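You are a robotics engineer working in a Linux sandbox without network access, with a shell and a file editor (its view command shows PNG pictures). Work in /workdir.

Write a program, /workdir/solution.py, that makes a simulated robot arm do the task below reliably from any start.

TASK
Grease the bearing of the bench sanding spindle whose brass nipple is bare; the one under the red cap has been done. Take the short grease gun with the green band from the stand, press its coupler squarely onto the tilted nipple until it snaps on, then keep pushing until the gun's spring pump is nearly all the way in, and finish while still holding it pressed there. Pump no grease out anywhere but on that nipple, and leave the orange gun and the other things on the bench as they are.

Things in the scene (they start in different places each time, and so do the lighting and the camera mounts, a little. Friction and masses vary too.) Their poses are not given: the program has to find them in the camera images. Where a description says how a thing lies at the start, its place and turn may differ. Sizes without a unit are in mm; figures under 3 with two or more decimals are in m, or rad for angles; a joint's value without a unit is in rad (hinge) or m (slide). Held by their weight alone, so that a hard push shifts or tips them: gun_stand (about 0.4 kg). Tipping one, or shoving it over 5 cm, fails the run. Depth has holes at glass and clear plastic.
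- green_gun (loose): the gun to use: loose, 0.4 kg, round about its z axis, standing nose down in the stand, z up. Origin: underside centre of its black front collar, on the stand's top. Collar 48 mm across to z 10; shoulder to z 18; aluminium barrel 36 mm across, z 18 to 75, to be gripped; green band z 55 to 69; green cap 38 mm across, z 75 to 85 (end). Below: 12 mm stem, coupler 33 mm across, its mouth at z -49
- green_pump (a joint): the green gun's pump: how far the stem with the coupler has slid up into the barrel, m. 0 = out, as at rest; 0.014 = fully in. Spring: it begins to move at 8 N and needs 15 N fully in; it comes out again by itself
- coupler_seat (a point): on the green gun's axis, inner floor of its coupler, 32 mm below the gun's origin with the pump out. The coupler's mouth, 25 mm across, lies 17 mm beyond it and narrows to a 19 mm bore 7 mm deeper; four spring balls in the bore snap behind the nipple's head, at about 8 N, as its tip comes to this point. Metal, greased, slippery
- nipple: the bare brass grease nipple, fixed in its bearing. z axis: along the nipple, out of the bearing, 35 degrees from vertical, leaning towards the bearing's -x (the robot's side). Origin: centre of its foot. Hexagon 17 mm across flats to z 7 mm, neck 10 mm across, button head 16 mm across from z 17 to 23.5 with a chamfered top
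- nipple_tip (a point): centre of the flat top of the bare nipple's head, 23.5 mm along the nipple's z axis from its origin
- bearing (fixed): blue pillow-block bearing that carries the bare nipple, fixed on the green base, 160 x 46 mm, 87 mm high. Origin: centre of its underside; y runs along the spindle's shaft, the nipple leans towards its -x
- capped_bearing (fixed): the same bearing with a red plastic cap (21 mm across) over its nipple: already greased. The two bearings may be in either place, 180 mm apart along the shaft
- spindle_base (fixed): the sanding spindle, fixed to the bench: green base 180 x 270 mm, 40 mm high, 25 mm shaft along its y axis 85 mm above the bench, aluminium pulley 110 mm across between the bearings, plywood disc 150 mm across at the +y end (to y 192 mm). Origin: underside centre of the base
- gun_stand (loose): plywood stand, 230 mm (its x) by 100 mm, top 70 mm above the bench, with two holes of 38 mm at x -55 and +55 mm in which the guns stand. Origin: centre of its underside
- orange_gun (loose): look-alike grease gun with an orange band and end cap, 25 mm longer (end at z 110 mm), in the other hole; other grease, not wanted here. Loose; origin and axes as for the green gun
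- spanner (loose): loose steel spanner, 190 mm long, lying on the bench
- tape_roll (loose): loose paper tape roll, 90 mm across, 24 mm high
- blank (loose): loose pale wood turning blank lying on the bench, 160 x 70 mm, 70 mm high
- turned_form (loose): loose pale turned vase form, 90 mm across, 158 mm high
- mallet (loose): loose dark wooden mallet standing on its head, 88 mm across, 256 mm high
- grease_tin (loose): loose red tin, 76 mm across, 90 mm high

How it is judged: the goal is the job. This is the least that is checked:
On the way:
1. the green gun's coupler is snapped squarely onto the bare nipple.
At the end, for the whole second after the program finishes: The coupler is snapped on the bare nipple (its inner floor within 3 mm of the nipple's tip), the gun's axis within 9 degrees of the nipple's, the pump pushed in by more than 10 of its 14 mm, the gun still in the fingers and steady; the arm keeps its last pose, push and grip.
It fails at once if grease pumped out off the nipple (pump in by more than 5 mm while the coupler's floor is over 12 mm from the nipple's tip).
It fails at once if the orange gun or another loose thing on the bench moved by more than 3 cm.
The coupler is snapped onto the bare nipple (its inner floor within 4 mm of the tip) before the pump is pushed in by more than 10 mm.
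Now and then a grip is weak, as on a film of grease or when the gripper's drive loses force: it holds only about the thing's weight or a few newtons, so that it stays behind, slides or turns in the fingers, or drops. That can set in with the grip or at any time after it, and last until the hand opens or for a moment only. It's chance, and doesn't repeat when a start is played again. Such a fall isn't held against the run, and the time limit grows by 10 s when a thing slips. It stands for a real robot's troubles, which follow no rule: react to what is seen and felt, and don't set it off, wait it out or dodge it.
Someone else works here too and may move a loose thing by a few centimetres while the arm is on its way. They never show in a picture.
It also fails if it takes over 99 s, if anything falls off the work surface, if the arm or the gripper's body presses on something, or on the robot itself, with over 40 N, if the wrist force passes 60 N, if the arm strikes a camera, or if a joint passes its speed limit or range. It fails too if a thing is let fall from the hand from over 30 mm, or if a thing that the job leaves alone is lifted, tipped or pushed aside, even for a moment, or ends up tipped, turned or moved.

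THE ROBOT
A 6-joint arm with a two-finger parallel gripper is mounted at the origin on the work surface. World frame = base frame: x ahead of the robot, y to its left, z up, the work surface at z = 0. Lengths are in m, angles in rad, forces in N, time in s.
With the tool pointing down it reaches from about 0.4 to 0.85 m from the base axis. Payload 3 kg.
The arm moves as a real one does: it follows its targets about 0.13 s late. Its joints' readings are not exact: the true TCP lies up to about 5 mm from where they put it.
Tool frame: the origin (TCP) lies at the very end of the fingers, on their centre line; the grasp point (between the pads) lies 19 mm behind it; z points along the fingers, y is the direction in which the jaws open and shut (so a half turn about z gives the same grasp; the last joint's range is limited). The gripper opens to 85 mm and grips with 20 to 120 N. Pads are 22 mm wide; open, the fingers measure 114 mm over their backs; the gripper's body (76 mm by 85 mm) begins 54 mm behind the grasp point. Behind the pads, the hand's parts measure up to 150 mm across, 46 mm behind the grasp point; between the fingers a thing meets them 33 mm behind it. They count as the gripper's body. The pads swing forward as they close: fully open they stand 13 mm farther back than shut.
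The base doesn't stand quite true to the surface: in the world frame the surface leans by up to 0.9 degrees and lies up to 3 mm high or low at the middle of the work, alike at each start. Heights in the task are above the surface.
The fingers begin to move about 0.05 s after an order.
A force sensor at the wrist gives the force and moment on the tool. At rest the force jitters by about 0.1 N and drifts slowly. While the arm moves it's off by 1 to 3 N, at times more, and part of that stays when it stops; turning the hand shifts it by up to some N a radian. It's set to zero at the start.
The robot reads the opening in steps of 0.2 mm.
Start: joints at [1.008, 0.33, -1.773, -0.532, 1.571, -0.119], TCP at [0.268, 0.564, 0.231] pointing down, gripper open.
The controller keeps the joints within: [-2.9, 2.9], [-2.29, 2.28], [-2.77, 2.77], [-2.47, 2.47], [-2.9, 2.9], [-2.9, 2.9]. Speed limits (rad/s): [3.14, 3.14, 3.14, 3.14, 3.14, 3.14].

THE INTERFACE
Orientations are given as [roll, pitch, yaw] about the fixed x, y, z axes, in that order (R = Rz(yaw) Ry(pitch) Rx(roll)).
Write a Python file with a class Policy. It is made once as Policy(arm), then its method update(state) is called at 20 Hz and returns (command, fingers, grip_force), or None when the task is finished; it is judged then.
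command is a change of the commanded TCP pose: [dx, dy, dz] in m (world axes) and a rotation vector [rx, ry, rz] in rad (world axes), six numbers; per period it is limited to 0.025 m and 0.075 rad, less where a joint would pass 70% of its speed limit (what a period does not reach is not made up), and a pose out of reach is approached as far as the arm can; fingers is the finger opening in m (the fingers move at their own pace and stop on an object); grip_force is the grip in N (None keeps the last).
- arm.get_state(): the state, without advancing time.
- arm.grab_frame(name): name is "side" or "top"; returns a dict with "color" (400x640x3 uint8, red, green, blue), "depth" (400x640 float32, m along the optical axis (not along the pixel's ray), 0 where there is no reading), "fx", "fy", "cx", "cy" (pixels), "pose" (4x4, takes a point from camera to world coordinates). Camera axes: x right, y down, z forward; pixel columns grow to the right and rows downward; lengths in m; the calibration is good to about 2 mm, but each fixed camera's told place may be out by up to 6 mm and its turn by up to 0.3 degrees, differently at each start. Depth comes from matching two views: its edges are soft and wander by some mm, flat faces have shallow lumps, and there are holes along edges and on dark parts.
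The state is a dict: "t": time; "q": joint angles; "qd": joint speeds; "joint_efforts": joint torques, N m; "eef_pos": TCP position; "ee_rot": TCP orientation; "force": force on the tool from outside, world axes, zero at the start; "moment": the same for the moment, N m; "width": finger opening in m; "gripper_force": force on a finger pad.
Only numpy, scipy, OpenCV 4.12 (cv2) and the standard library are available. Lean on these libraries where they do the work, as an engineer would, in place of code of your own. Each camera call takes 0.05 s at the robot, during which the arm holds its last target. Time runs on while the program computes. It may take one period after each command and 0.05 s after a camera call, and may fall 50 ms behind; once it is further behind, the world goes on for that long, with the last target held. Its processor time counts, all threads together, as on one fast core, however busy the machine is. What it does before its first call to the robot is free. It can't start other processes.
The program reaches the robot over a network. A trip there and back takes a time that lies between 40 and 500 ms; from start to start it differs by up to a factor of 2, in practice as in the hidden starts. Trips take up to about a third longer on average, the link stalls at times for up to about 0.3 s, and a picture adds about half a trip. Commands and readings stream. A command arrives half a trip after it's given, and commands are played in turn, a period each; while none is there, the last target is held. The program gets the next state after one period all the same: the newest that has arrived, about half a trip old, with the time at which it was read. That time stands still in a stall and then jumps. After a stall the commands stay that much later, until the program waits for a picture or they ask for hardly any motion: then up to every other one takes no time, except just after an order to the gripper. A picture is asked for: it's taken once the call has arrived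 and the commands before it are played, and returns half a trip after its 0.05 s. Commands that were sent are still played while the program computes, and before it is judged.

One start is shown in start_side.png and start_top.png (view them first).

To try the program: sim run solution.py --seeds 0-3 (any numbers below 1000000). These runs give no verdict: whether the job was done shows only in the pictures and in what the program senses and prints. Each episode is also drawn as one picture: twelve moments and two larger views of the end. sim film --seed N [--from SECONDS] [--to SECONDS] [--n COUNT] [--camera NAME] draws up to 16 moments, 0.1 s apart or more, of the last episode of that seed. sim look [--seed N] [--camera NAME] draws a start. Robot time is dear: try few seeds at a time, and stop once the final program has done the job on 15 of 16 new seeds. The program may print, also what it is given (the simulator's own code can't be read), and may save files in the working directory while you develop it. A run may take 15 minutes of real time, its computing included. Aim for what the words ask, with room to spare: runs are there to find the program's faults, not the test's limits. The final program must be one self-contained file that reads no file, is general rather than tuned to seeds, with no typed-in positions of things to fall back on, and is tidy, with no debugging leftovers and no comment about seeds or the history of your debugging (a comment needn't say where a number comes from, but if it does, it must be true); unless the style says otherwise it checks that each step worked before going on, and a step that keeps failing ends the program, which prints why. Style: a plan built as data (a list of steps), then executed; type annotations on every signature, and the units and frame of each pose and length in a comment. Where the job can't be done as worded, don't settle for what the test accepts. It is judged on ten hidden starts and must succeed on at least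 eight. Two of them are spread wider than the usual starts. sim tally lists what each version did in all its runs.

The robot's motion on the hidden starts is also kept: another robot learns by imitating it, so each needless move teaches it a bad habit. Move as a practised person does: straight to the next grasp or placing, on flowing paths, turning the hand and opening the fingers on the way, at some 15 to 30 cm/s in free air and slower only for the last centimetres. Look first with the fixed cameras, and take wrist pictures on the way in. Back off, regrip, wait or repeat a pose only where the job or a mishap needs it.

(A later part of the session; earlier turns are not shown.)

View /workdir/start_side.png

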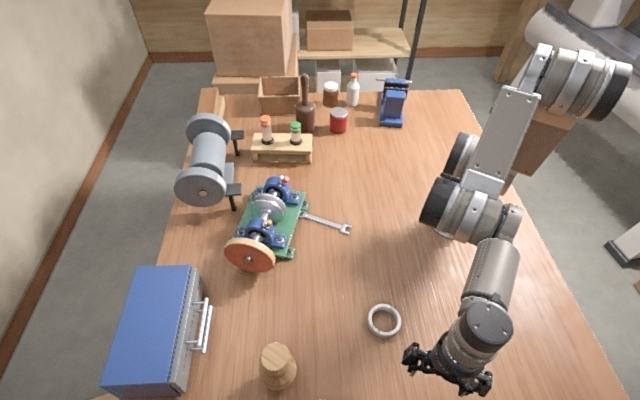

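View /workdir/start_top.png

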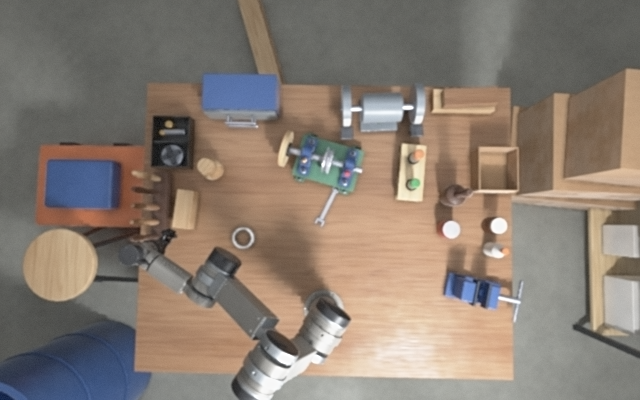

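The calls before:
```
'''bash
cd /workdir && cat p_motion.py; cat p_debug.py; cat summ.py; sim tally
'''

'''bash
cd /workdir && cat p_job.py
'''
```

```text


# ---------------------------------------------------------------- the arm
def arm_joints(tool: Array) -> tuple[Array, Array]:
    """The joint angles for a tool pose, and the world position (m) of the fourth joint."""
    wrist = tool[:3, 3] - TOOL_LENGTH * tool[:3, 2]
    swing = np.arctan2(wrist[1], wrist[0]) - np.arcsin(SIDE_OFFSET / max(np.hypot(*wrist[:2]), SIDE_OFFSET))
    outward = np.array([np.cos(swing), np.sin(swing), 0])
    pitch = np.arctan2(-tool[2, 2], tool[:3, 2] @ outward)
    fourth = wrist - WRIST_LINK * (np.sin(pitch) * outward + np.cos(pitch) * UP)
    out, up = fourth @ outward, fourth[2] - SHOULDER_HEIGHT
    bend = np.arccos(np.clip((out ** 2 + up ** 2 - UPPER_ARM ** 2 - FOREARM ** 2) / (2 * UPPER_ARM * FOREARM), -1, 1))
    shoulder = np.arctan2(out, up) - np.arctan2(FOREARM * np.sin(bend), UPPER_ARM + FOREARM * np.cos(bend))
    turned = pose(turn=(0, pitch, swing))[:3, :3].T @ tool[:3, :3]  # the tool's axes in the wrist link's frame
    fifth, sixth = np.arctan2(turned[0, 2], -turned[1, 2]), np.arctan2(-turned[2, 1], turned[2, 0])
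    return np.array([swing, shoulder, -bend, pitch - shoulder - bend, fifth, sixth]), fourth


def reachable(tool: Array, most_bend: float = ELBOW_PLANNED) -> bool:
    joints = arm_joints(tool)[0]
    return bool(ELBOW_LEAST < -joints[2] < most_bend and np.all(np.abs(joints[3:]) < WRIST_RANGE) and joints[4] > 0.35)


def clearance(tool: Array, obstacles: Array) -> float:
    """Least gap (m) between the open hand or the wrist and obstacle points, each solid down to the bench."""
    balls = [(0, side * y, z, radius) for side in (-1, 1) for y, z, radius in
             ((0.04, -0.016, 0.013), (0.045, -0.045, 0.017), (0.054, -0.07, 0.019), (0.054, -0.095, 0.019))]
    balls = np.array(balls + [(0, 0, -0.095, 0.03)] + [(0, 0, z, 0.043) for z in (-0.145, -0.18, -0.227, -0.275)])
    link = np.linspace(tool[:3, 3] - TOOL_LENGTH * tool[:3, 2], arm_joints(tool)[1], 5)
    centres, radii = np.vstack([apply(tool, balls[:, :3]), link]), np.r_[balls[:, 3], np.linspace(0.035, 0.055, 5)]
    near = np.all(obstacles > centres.min(axis=0) - (0.1, 0.1, 0.055), axis=1)
    near &= np.all(obstacles[:, :2] < centres[:, :2].max(axis=0) + 0.1, axis=1)
    gap = centres[:, None] - obstacles[near]
    gap[..., 2] = np.maximum(gap[..., 2], 0)
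    return float(np.min(np.linalg.norm(gap, axis=-1) - radii[:, None], initial=1.0))


def turn_between(start: Array, end: Array) -> Array:
    """Rotation vector (world axes) that leads from one pose's orientation to the other's."""
    return cv2.Rodrigues(end[:3, :3] @ start[:3, :3].T)[0].ravel()


def heading(frame: Array) -> float:
    """Angle of the frame's x axis about the world's z."""
    return float(np.arctan2(frame[1, 0], frame[0, 0]))


def stepped(frame: Array, change: Array) -> Array:
    """The pose after a change [shift, rotation vector] in the world's axes."""
    result = moved(frame, change[:3])
    result[:3, :3] = cv2.Rodrigues(np.array(change[3:]))[0] @ frame[:3, :3]
    return result


def between(start: Array, end: Array, share: float, position: Array) -> Array:
    """Pose at a position, turned a share of the way from one orientation to the other."""
    return stepped(start, np.r_[position - start[:3, 3], share * turn_between(start, end)])


def round_base(start: Array, end: Array, height: float) -> Array:
    """Pose half way between two, on an arc about the robot's base, at a height (m)."""
    ends = np.array([start[:2, 3], end[:2, 3]])
    middle = ends.mean(axis=0)
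    return between(start, end, 0.5, np.r_[middle / np.linalg.norm(middle) * np.linalg.norm(ends, axis=1).mean(), height])


def trajectory(corners: list[Array], slow_start: float = 0.0, slow_end: float = 0.0) -> list[Array]:
    """One pose a period along the polygon of corner poses, its corners rounded, from rest to rest.

    The first slow_start and the last slow_end metres are taken at NEAR_SPEED.
    """
    control = np.array([np.r_[c[:3, 3] - corners[0][:3, 3], turn_between(corners[0], c)] for c in corners])
    degree = min(2, len(corners) - 1)
    knots = np.r_[np.zeros(degree), np.linspace(0, 1, len(corners) - degree + 1), np.ones(degree)]
    path = BSpline(knots, control, degree)(np.linspace(0, 1, 20 * len(corners)))
    joints = np.array([arm_joints(stepped(corners[0], change))[0] for change in path])
    if np.any(np.abs(joints[:, 2:]) > (2.75, 2.45, 2.88, 2.88)):
        raise StepFailed("the way there is beyond the joints' range")
    shift, turn = np.diff(path[:, :3], axis=0), np.linalg.norm(np.diff(path[:, 3:], axis=0), axis=1)
    length = np.linalg.norm(shift, axis=1)
    travelled = np.cumsum(length)
    span = np.maximum(length, turn * FREE_SPEED / TURN_SPEED) + 1e-9  # m, with turns counted as distance
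    limit = np.where((travelled < slow_start) | (travelled[-1] - travelled < slow_end), NEAR_SPEED, FREE_SPEED)
    limit = np.minimum(limit, JOINT_SPEED * span / (np.abs(np.diff(joints, axis=0)).max(axis=1) + 1e-9))
    bend = np.linalg.norm(np.diff(shift / span[:, None], axis=0), axis=1) / span[1:]
    speed = np.r_[0, np.minimum(limit[1:], np.sqrt(2 * ACCELERATION / (bend + 1e-9))), 0]
    for i in range(len(span)):
        speed[i + 1] = min(speed[i + 1], np.sqrt(speed[i] ** 2 + 2 * ACCELERATION * span[i]))
    for i in reversed(range(len(span))):
        speed[i] = min(speed[i], np.sqrt(speed[i + 1] ** 2 + 2 * ACCELERATION * span[i]))
    times = np.r_[0, np.cumsum(2 * span / (speed[:-1] + speed[1:]))]
    ticks = np.linspace(0, times[-1], int(times[-1] / PERIOD) + 2)[1:]
    return [stepped(corners[0], change) for change in np.column_stack([np.interp(ticks, times, c) for c in path.T])]


class Robot:
    """The arm's targets, which the activities set, and its latest readings."""

    def __init__(self, arm: Any) -> None:
        self.arm = arm
        self.state = arm.get_state()
        self.readings = deque([self.state], maxlen=10)
        self.target, self.fingers = self.tool(), float(self.state["width"])

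    def read(self, state: dict[str, Any]) -> None:
        if state["t"] > self.state["t"]:
            self.readings.append(state)
        self.state = state

    def tool(self) -> Array:
        """The TCP's pose as the joints tell it."""
        return pose(self.state["eef_pos"], self.state["ee_rot"])

    def mean(self, key: str, count: int) -> Array:
        """Mean of the last few readings."""
        return np.mean([state[key] for state in list(self.readings)[-count:]], axis=0)

    def picture(self, camera: str) -> dict[str, Any]:
        frame = self.arm.grab_frame(camera)
        self.read(self.arm.get_state())
        return frame

    def follow(self, poses: list[Array], watch: Callable[[], None] = lambda: None) -> Ticks:
        """Plays the poses. If the watch raises, the arm brakes along the path and the error is passed on."""
        for i, self.target in enumerate(poses):
            yield
            try:
                watch()
            except StepFailed:
                if i + 1 < len(poses):
                    change = np.r_[poses[i + 1][:3, 3] - self.target[:3, 3], turn_between(self.target, poses[i + 1])]
                    for share in (0.8, 0.6, 0.4, 0.2):
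                        self.target = stepped(self.target, share * change)
                        yield
                raise

    def move(self, *corners: Array, slow_end: float = 0.0, watch: Callable[[], None] = lambda: None) -> Ticks:
        yield from self.follow(trajectory([self.target, *corners], slow_end=slow_end), watch)

    def pause(self, periods: int) -> Ticks:
        for _ in range(periods):
            yield

    def until(self, done: Callable[[], bool], seconds: float, complaint: str) -> Ticks:
        for _ in range(round(seconds / PERIOD)):
            if done():
                return
            yield
        raise StepFailed(complaint)


import os, pickle, traceback
_P = Policy
class Policy(_P):
    def __init__(s, arm):
        s.log = []; s.frames = []
        super().__init__(arm)
        pic = s.robot.picture
        def picture(c):
            f = pic(c); s.frames.append((s.step.name, c, f, s.robot.state, {k: np.copy(v) for k, v in vars(s.job).items() if isinstance(v, np.ndarray)})); return f
        s.robot.picture = picture
    def update(s, st):
        try: r = super().update(st)
        except Exception: print(traceback.format_exc()); r = None
        s.log.append((s.step.name, s.robot.target, s.robot.fingers, st, s.job.tip.copy(), s.job.grip.copy(), s.job.gun.copy()))
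        if r is None:
            i = 0
            while True:
                try: fd = open(f'data/r{i}.pkl', 'xb'); break
                except FileExistsError: i += 1
            pickle.dump((s.frames, s.log, s.job.tip_seen, {k:v.bench for k,v in s.job.first.items()}), fd); fd.close()
            print('log', i, [(l[0], round(l[3]['t'], 1)) for k, l in enumerate(s.log) if k == 0 or l[0] != s.log[k-1][0]])
        return r
import sys,pickle
from ev import truth
from solution import *
np.set_printoptions(precision=1,suppress=True,linewidth=200,floatmode='fixed')
for r in sys.argv[1:]:
    fr,log,tips,B=pickle.load(open(f'data/r{r}.pkl','rb'));o=[f'r{r}']
    try:
        G=[l for l in log if l[0] in('grasp','carry')];k=[i for i,l in enumerate(G) if l[3]['width']<.06][0];R=G[0][6][:3,:3];f0=np.mean([l[3]['force'] for l in G[k-3:k]],0);p0=G[k+3][3]['eef_pos'];g0=G[0][5]
        d=np.array([(l[3]['eef_pos']-p0)*1e3@R for l in G[k:k+60]]);F=np.array([(l[3]['force']-f0)@R for l in G[k:k+60]]);m=(d[:,2]>8)&(d[:,2]<52)
        o+=[f'lean {np.degrees(np.arctan2(-g0[0,2],-g0[2,2])):.0f} yaw {np.degrees(heading(G[0][6])):.0f} trk',(p0-(G[0][6]@np.linalg.inv(g0))[:3,3])@R*1e3,'drift',np.abs(d[m,:2]).max(0),f'Fz {F[m,2].min():.1f} Fl {np.abs(F[m,:2]).max():.1f} w {G[-1][3]["width"]*1e3:.1f}']
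        g1=[l for l in log if l[0]=='couple'][0][5];m=np.array([0,0,MOUTH_Z]);o+=['inhand',(apply(g1,m)-apply(g0,m))[::2]*1e3,'err',truth(log)[1]*1e3]
        o+=[f"gfmin {min(l[3]['gripper_force'] for l in log if l[0] in('sight nipple','couple','pump')):.0f}",f"q3 {min(l[3]['q'][2] for l in log):.2f}"]
    except Exception as e: o+=[repr(e)]
    print(*o)
version 1, cap.py: 4 runs, on seeds 0-3; peak wrist force 0 N, highest fall 0 mm, largest shift of a thing to be left alone 0 mm
version 2, ex1.py: 1 runs, on seeds 0; peak wrist force 12 N, highest fall 0 mm, largest shift of a thing to be left alone 0 mm
version 3, ex2.py: 1 runs, on seeds 12; peak wrist force 17 N, highest fall 0 mm, largest shift of a thing to be left alone 4 mm
version 4, dbg.py: 2 runs, on seeds 0-1; peak wrist force 17 N, highest fall 0 mm, largest shift of a thing to be left alone 5 mm
version 5, dbg.py: 4 runs, on seeds 1-4; peak wrist force 40 N, highest fall 0 mm, largest shift of a thing to be left alone 4 mm
version 6, dbg.py: 6 runs, on seeds 5-10; peak wrist force 22 N, highest fall 1 mm, largest shift of a thing to be left alone 5 mm
version 7, f_aim.py: 1 runs, on seeds 11; peak wrist force 11 N, highest fall 0 mm, largest shift of a thing to be left alone 0 mm
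version 8, f_drop.py: 1 runs, on seeds 13; peak wrist force 12 N, highest fall 174 mm, largest shift of a thing to be left alone 3 mm
version 9, f_stay.py: 1 runs, on seeds 14; peak wrist force 12 N, highest fall 0 mm, largest shift of a thing to be left alone 2 mm
version 10, f_slack.py: 1 runs, on seeds 15; peak wrist force 18 N, highest fall 0 mm, largest shift of a thing to be left alone 1 mm
version 11, f_drop.py: 2 runs, on seeds 13,17; peak wrist force 12 N, highest fall 177 mm, largest shift of a thing to be left alone 3 mm
version 12, f_hang.py: 1 runs, on seeds 16; peak wrist force 13 N, highest fall 0 mm, largest shift of a thing to be left alone 3 mm
The program as it stands hasn't run.
```

```text


# ---------------------------------------------------------------- the job
def grip_pose(lean: float, back: float = PAD_CENTRE) -> Array:
    """The gun's pose in the tool's frame when the hand leans from its axis by an angle, towards the gun's +x.

    The gun's axis crosses the pads a length back (m) from the fingertips.
    """
    return pose((0, 0, -back), (np.pi, 0, 0)) @ pose(turn=(0, -lean, 0)) @ pose((0, 0, -GRIP_Z))


def hand_at_nipple(tip: Array, grip: Array, gap: float) -> Array:
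    """Tool pose that puts the coupler's mouth squarely a gap (m) before the nipple's tip."""
    return tip @ pose((0, 0, gap - MOUTH_Z)) @ np.linalg.inv(grip)


class Press:
    """Advances the held gun along its axis by feel, from a tool pose at which its mouth should just touch.

    Readings come late, so the target never runs more than a given lead ahead of where the coupler is known to
    have got. Whatever the coupler meets, the pump then takes up no more than that lead.
    """

    def __init__(self, robot: Robot, touch: Array, axis: Array) -> None:
        self.robot, self.touch, self.axis = robot, touch, axis  # the axis points back along the gun
        self.depth = float((touch - robot.target)[:3, 3] @ axis)  # m: the target's advance from the touch
        self.aside = np.zeros(3)  # m: the target's shift off the axis
        self.rest, self.rest_moment = robot.mean("force", 8), robot.mean("moment", 8)  # N, N m without contact
        self.history: deque[float] = deque(maxlen=round(1.6 / PERIOD))  # m: the coupler's advance of late
        self.feel()

    def feel(self) -> None:
        robot = self.robot
        self.reached = float((self.touch[:3, 3] - robot.mean("eef_pos", 2)) @ self.axis)  # m: the hand's advance
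        if self.reached < -0.006:
            self.rest += 0.15 * (robot.state["force"] - self.rest)
            self.rest_moment += 0.15 * (robot.state["moment"] - self.rest_moment)
        force = robot.mean("force", 2) - self.rest
        self.push = float(force @ self.axis)  # N
        self.sideways = force - self.push * self.axis  # N
        self.pump = max(self.push - PUMP_PRELOAD, 0) / PUMP_RATE  # m
        self.history.append(self.reached - self.pump)

    def entered(self) -> float:
        """How far (m) the coupler has gone past the touch."""
        return float(np.mean(list(self.history)[-(5 if self.pump else 1):]))

    def stuck(self) -> bool:
        return len(self.history) == self.history.maxlen and self.pump > 0.001 and np.ptp(self.history) < 0.0015

    def advance(self, lead: float, give: bool) -> Ticks:
        """One period's advance, at most a lead (m) ahead of the coupler, giving way to a sideways force if asked."""
        room = max(self.entered(), -0.005) + lead - self.depth
        if room > 0 or room < -0.001:
            self.depth += np.clip(room, -PRESS_SPEED * PERIOD, min(PRESS_SPEED, lead / FEEDBACK_DELAY) * PERIOD)
        strength = np.linalg.norm(self.sideways)
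        if give and strength > 0.7:
            self.aside += self.sideways * (1 - 0.7 / strength) * GIVE_RATE * PERIOD
            self.aside *= min(1.0, 0.005 / np.linalg.norm(self.aside))
        self.robot.target = moved(self.touch, self.aside - self.depth * self.axis)
        yield
        self.feel()

    def contact(self, mouth: Array) -> Array:
        """Unit vector from the axis towards where the rim is touched; mouth is its centre (m) in the tool's frame."""
        lever = self.touch[:3, :3] @ (mouth - np.array([0, 0, -SENSOR_BACK]))
        force = self.robot.mean("force", 10) - self.rest
        offset = np.cross(self.axis, self.robot.mean("moment", 10) - self.rest_moment - np.cross(lever, force))
        return offset / np.linalg.norm(offset)


class Job:
    """What is known of the scene, and the activities that the plan's steps name."""

    def __init__(self, robot: Robot) -> None:
        self.robot = robot
        self.home = robot.target  # tool pose that leaves the cameras a clear view
        self.first: dict[str, View] = {}  # each camera's first picture
        self.obstacles = np.zeros((0, 3))  # m: points on the things on the bench, but for the green gun
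        self.tip_seen = self.hole_seen = np.eye(4)  # the nipple's tip and the gun's place, in the side camera's world
        self.top_to_side = np.zeros(3)  # m: shift from the top camera's world to the side camera's
        self.side_to_arm = np.zeros(3)  # m: shift from the side camera's world to the one that the joints tell
        self.felt_shift = np.zeros(3)  # m: correction of the tip's place after a miss
        self.tip = self.hole = self.gun = np.eye(4)  # the tip, the gun's place in the stand, and where it rests now
        self.grip = self.grip_taken = np.eye(4)  # the gun's pose in the tool's frame: now, and as it was grasped
        self.press: Press | None = None

    def view(self, camera: str) -> View:
        view = View(self.robot.picture(camera), self.first[camera].bench if camera in self.first else None)
        self.first.setdefault(camera, view)
        return view

    def settled_view(self) -> Generator[None, None, View]:
        """The side picture, once the arm has caught up with its target."""
        yield from self.robot.pause(5)
        return self.view("side")

    def check_held(self) -> None:
        if self.robot.state["width"] < HELD_WIDTH[0]:
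            raise GunLost("the gun is not between the pads")

    def survey(self) -> Ticks:
        """Finds the bare nipple and the green gun, and chooses the grasp."""
        top, side = self.view("top"), self.view("side")
        tip_from_above, self.tip_seen = find_bare_nipple(top, side)
        self.top_to_side = (self.tip_seen - tip_from_above)[:3, 3]
        self.tip = between(tip_from_above, self.tip_seen, 0.5, self.tip_seen[:3, 3] - self.top_to_side / 2)
        self.hole = top.standing(*guess_standing_gun(top, 0.083), STAND_HEIGHT)
        others = np.linalg.norm(top.points[..., :2] - self.hole[:2, 3], axis=-1) > 0.045
        self.obstacles = top.points[top.on_bench & others & (top.height > 0.018) & (top.height < 0.3)]
        self.choose_grasp()
        yield from ()

    def can_grease(self, grip: Array, most_bend: float = ELBOW_PLANNED) -> bool:
        """Whether the arm can make the whole stroke onto the nipple with this grip."""
        gaps = (STANDOFF + 0.015, -BORE_DEPTH - PUMP_GOAL)
        return all(reachable(hand_at_nipple(self.tip, grip, gap), most_bend) for gap in gaps)

    def turn_at_stand(self, grip: Array) -> Array | None:
        """The gun's pose in the stand, turned about its axis to where the hand has room and little turning to do."""
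        def merit(gun: Array) -> float:
            hand = gun @ np.linalg.inv(grip)
            if not (reachable(hand) and reachable(moved(hand, 0.13 * UP))):
                return -1.0
            room = clearance(hand, self.obstacles)
            return min(room, 0.032) - 0.012 * abs(heading(gun) - heading(self.tip)) if room > 0.008 else -1.0

        yaws = np.radians(np.arange(-110, 111, 10)) - heading(self.hole)
        best = max((self.hole @ pose(turn=(0, 0, yaw)) for yaw in yaws), key=merit)
        return best if merit(best) > -1 else None

    def choose_grasp(self) -> None:
        """Takes the least lean with which the arm can both grasp the gun in the stand and grease the nipple."""
        for grip in map(grip_pose, np.radians(np.arange(0, 46, 2.5))):
            if self.can_grease(grip) and (gun := self.turn_at_stand(grip)) is not None:
                self.gun, self.grip = gun, grip
                return
        raise StepFailed("no grasp suits both the stand and the nipple")

    def hand_at_gun(self, height: float) -> Array:
        """Tool pose a height (m) above the one that holds the gun at its resting place."""
        return moved(self.gun @ np.linalg.inv(self.grip), height * UP)

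    def reach(self) -> Ticks:
        """Brings the open hand to just above the gun."""
        robot, above = self.robot, self.hand_at_gun(0.08)
        robot.fingers = OPENING
        entry = at_level(above, TRAVEL_LEVEL)
        way = [round_base(robot.target, entry, TRAVEL_LEVEL + 0.02), entry]
        if np.linalg.norm((above - robot.target)[:2, 3]) < 0.06:
            way = []
        elif robot.target[2, 3] < TRAVEL_LEVEL - 0.02:
            way.insert(0, at_level(robot.target, TRAVEL_LEVEL + 0.02))
        yield from robot.move(*way, above)

    def sight_gun(self) -> Ticks:
        """Measures the gun against the hand, which also shows whether it has been moved meanwhile."""
        side = yield from self.settled_view()
        told, opening = self.robot.tool(), self.robot.state["width"]
        hand = fit_hand(side, told, opening)
        self.hole_seen = fit_standing_gun(side, [(hand_model(opening, drawn=False), hand)])
        self.side_to_arm = (told - hand)[:3, 3]
        self.hole = self.gun = placed(self.gun, self.hole_seen[:3, 3] + self.side_to_arm)

    def grasp(self) -> Ticks:
        robot = self.robot
        self.grip_taken = self.grip
        yield from robot.move(*(self.hand_at_gun(height) for height in (0.075, 0.05, 0)), slow_end=0.02)
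        robot.fingers = 0.0
        yield from robot.until(lambda: robot.state["width"] < HELD_WIDTH[1], 2.5, "the fingers do not close on the barrel")
        yield from robot.pause(2)
        self.check_held()

    def carry(self) -> Ticks:
        """Lifts the gun straight up, out of the stand, and carries it to just before the nipple."""
        start = self.robot.target
        entry = moved(hand_at_nipple(self.tip, self.grip, STANDOFF + 0.015), 0.035 * UP)
        top = at_level(start, CARRY_LEVEL)
        poses = trajectory([start, moved(start, 0.05 * UP), top, round_base(top, entry, top[2, 3] + 0.01), entry,
                            hand_at_nipple(self.tip, self.grip, STANDOFF)], slow_start=0.04)
        # The elbow sticks as it takes up the arm's weight, which would drag the gun inwards; a short lead offsets that.
        outward = np.r_[start[:2, 3] / np.linalg.norm(start[:2, 3]), 0]
        for i, lead in enumerate(np.interp(range(14), (-1, 2, 14), (0, 0.003, 0))):
            poses[i] = moved(poses[i], lead * outward)
        yield from self.robot.follow(poses, self.check_held)

    def sight_held_gun(self) -> Ticks:
        """Measures the hand, and the gun in it."""
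        side = yield from self.settled_view()
        self.check_held()
        told = self.robot.tool()
        hand, self.grip = fit_held_gun(side, told, self.robot.state["width"], self.grip)
        self.side_to_arm = (told - hand)[:3, 3]
        self.tip = placed(self.tip, apply(self.tip_seen, AIM_OFFSET) + self.side_to_arm + self.felt_shift)

    def sight_nipple(self) -> Ticks:
        """Measures the gun against the nipple. One that has slipped is squared up, and has to stay so."""
        for most_turn in (0.1, 0.06):
            before = self.grip
            yield from self.sight_held_gun()
            across, _, along = apply(np.linalg.inv(self.grip) @ self.grip_taken, GRIP_Z * UP) - GRIP_Z * UP
            sound = abs(across) < 0.008 and abs(along) < 0.015 and self.robot.mean("gripper_force", 3) > GRIP_FORCE / 5
            if not sound or not self.can_grease(self.grip, ELBOW_MOST):
                break
            if np.linalg.norm(turn_between(before, self.grip)) < most_turn:
                return
            yield from self.robot.move(hand_at_nipple(self.tip, self.grip, STANDOFF), watch=self.check_held)
        raise GunSlipped("the gun has slipped in the fingers")

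    def seen_seated(self, pump: float) -> Generator[None, None, bool]:
        """Whether the side camera shows the coupler squarely on the nipple, the pump being in by a stroke (m)."""
        yield from self.sight_held_gun()
        gun = np.linalg.inv(self.tip) @ self.robot.tool() @ self.grip  # in the tip's frame
        floor = apply(gun, (MOUTH_Z + BORE_DEPTH + pump) * UP)
        return bool(np.hypot(floor[0], floor[1]) < 0.007 and abs(floor[2]) < 0.007 and gun[2, 2] > np.cos(np.radians(7)))

    def couple(self) -> Ticks:
        """Presses the coupler on until the balls are felt to snap behind the nipple's head."""
        robot, axis = self.robot, self.tip[:3, 2]
        touch = hand_at_nipple(self.tip, self.grip, 0)
        yield from robot.move(moved(touch, 0.014 * axis), moved(touch, 0.005 * axis))
        self.press = press = Press(robot, touch, axis)
        peak = 0.0  # N
        for _ in range(round(16 / PERIOD)):
            self.check_held()
            peak = max(peak, press.push)
            if peak > 2.5 and press.push < -0.5 and press.entered() > 0.006:
                return  # past the head, the balls draw the coupler on
            if press.stuck() or press.entered() > BORE_DEPTH + (SLIP_TRAVEL if peak > 2.5 else 0.002):
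                break
            yield from press.advance(SAFE_LEAD, True)
        if press.stuck() and press.entered() > 0.01 and (yield from self.seen_seated(press.pump)):
            return
        if press.stuck() and press.entered() < 0.006:
            self.felt_shift += press.aside + 0.005 * press.contact(apply(self.grip, MOUTH_Z * UP))
        raise NippleMissed("the coupler did not snap on")

    def pump(self) -> Ticks:
        """Pushes the pump nearly in, short of its hard stop, and stays there."""
        press, lead, seat = self.press, PUMP_GOAL, BORE_DEPTH + 0.004
        strokes: deque[float] = deque(maxlen=8)  # m
        for _ in range(round(14 / PERIOD)):
            self.check_held()
            if press.entered() > BORE_DEPTH + SLIP_TRAVEL:
                raise GunSlipped("the gun slides back in the fingers")
            if press.pump > 0.002:
                seat = min(seat, press.entered())
            strokes.append(press.pump)
            steady = len(strokes) == strokes.maxlen and abs(np.polyfit(range(len(strokes)), strokes, 1)[0]) < 6e-5
            if steady and np.mean(strokes) > PUMP_GOAL - 0.0012:
                if press.entered() < seat + 0.0025:
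                    print(f"Done: the coupler is on the nipple and the pump in by {1000 * np.mean(strokes):.1f} mm")
                    return
                if not (yield from self.seen_seated(press.pump)):
                    raise GunSlipped("the gun has slipped askew")
                seat = press.entered()
                strokes.clear()
            elif steady and np.mean(strokes) > PUMP_GOAL - 0.003:
                lead = min(lead + 5e-5, PUMP_GOAL + 0.0015)  # joint friction holds the arm short of its target
            yield from press.advance(lead, press.pump < 0.006)
        raise StepFailed("the pump does not stay in")

    def back_off(self) -> Ticks:
        """Withdraws along the nipple."""
        robot, axis = self.robot, self.tip[:3, 2]
        gap = (robot.target - hand_at_nipple(self.tip, self.grip_taken, 0))[:3, 3] @ axis
        if gap < STANDOFF - 0.005:
            yield from robot.move(moved(robot.target, (STANDOFF - gap) * axis), watch=self.check_held)

    def carry_back(self) -> Ticks:
        """Brings the gun upright over its hole in the stand."""
        robot, gun = self.robot, self.turn_at_stand(self.grip)
        if gun is None:
            raise StepFailed("the gun cannot be put back the way it lies in the hand")
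        self.gun = gun
        start, top = moved(robot.target, 0.06 * UP), self.hand_at_gun(0.17)
        yield from robot.move(start, round_base(start, top, top[2, 3] + 0.01), top, self.hand_at_gun(0.075),
                              watch=self.check_held)

    def stand_gun(self) -> Ticks:
        """Lowers the gun into its hole and lets go, to grip it afresh."""
        robot = self.robot
        yield from self.sight_held_gun()
        self.gun = placed(self.gun, self.hole_seen[:3, 3] + self.side_to_arm)
        for _ in range(4):
            yield from robot.move(self.hand_at_gun(0.065), self.hand_at_gun(0.005 - MOUTH_Z))
            press = Press(robot, self.hand_at_gun(-MOUTH_Z), UP)
            for _ in range(round(6 / PERIOD)):
                if press.entered() > 0.007 or press.stuck():
                    break
                yield from press.advance(SAFE_LEAD, True)
            if press.entered() > 0.007:
                yield from robot.move(moved(self.hand_at_gun(0.004), press.aside), slow_end=0.05)
                robot.fingers = OPENING
                yield from robot.until(lambda: robot.state["width"] > OPENING - 0.01, 2.5, "the fingers do not open")
                yield from robot.move(moved(robot.target, 0.075 * UP))
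                self.choose_grasp()
                return
            self.gun = moved(self.gun, press.aside - 0.003 * press.contact(apply(self.grip, MOUTH_Z * UP)))
        raise StepFailed("the gun does not go back into the stand")

    def look_in_stand(self) -> Ticks:
        """Checks whether the lost gun has stayed in the stand."""
        self.robot.fingers = OPENING
        yield from self.robot.pause(5)
        side = yield from self.settled_view()
        try:
            gun = fit_standing_gun(side, [])
        except StepFailed as failure:
            raise GunFallen("the gun is not in the stand") from failure
        if np.linalg.norm((gun - self.hole_seen)[:3, 3]) > 0.06:
            raise GunFallen("the gun is not in the stand")
        self.hole = placed(self.hole, gun[:3, 3] + self.side_to_arm)
        self.choose_grasp()

    def find_fallen_gun(self) -> Ticks:
        """Finds the gun where it lies, clearing the view if need be, and chooses a grasp from above and behind."""
        robot = self.robot
        try:
            gun = fit_lying_gun(self.view("top"), self.first["top"])
        except StepFailed:
            start = at_level(robot.target, CARRY_LEVEL)
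            yield from robot.move(start, round_base(start, self.home, CARRY_LEVEL), at_level(self.home, CARRY_LEVEL))
            yield from robot.pause(5)
            gun = fit_lying_gun(self.view("top"), self.first["top"])
        self.gun = moved(gun, self.top_to_side + self.side_to_arm)
        for lean, spin in product(np.radians(np.arange(45, 96, 5)), (0, np.pi)):
            self.grip = pose(turn=(0, 0, spin)) @ grip_pose(lean, 0.01)
            hand = self.hand_at_gun(0)
            within = reachable(hand) and reachable(at_level(hand, CARRY_LEVEL)) and self.can_grease(self.grip)
            if within and clearance(hand, self.obstacles) > 0.002:
                return
        raise StepFailed("the fallen gun cannot be grasped where it lies")


# ---------------------------------------------------------------- the plan
@dataclass(frozen=True)
class Step:
    name: str
    activity: Callable[[Job], Ticks]  # raises StepFailed if its check does not pass
    repeatable: bool = False  # whether it may simply be done again


REACH, GRASP, CARRY = Step("reach", Job.reach), Step("grasp", Job.grasp), Step("carry", Job.carry)
BACK_OFF = Step("back off", Job.back_off)
FETCH = [REACH, Step("sight gun", Job.sight_gun, repeatable=True), GRASP, CARRY]
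GREASE = [Step("sight nipple", Job.sight_nipple, repeatable=True), Step("couple", Job.couple), Step("pump", Job.pump)]
PLAN = [Step("survey", Job.survey, repeatable=True), *FETCH, *GREASE]
REMEDIES = {  # what is done in place of the rest of the plan after a mishap
    GunLost: [Step("look in stand", Job.look_in_stand), *FETCH, *GREASE],
    GunFallen: [Step("find fallen gun", Job.find_fallen_gun), REACH, GRASP, CARRY, *GREASE],
    GunSlipped: [BACK_OFF, Step("carry back", Job.carry_back), Step("stand gun", Job.stand_gun), *FETCH, *GREASE],
    NippleMissed: [BACK_OFF, *GREASE],
}
MAX_FAILURES = 4  # of one step


class Policy:
    """Executes the plan, one control period for each call of update."""

    def __init__(self, arm: Any) -> None:
        self.robot = Robot(arm)
        self.job = Job(self.robot)
        self.step = PLAN[0]
        self.ticks = self.execute()

    def execute(self) -> Ticks:
        steps, failures = deque(PLAN), Counter()
        while steps:
            self.step = step = steps.popleft()
            try:
                yield from step.activity(self.job)
            except StepFailed as failure:
                print(f"{step.name}: {failure}")
                failures[step.name] += 1
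                remedy = REMEDIES.get(type(failure), [step, *steps] if step.repeatable else [])
                if not remedy or failures[step.name] >= MAX_FAILURES:
                    print(f"Stopped: the step '{step.name}' cannot be completed")
                    return
                steps = deque(remedy)

    def update(self, state: dict[str, Any]) -> tuple[Array, float, float] | None:
        self.robot.read(state)
        before = self.robot.target
        try:
            next(self.ticks)
        except StopIteration:
            return None
        after = self.robot.target
        return np.r_[after[:3, 3] - before[:3, 3], turn_between(before, after)], self.robot.fingers, GRIP_FORCE
```

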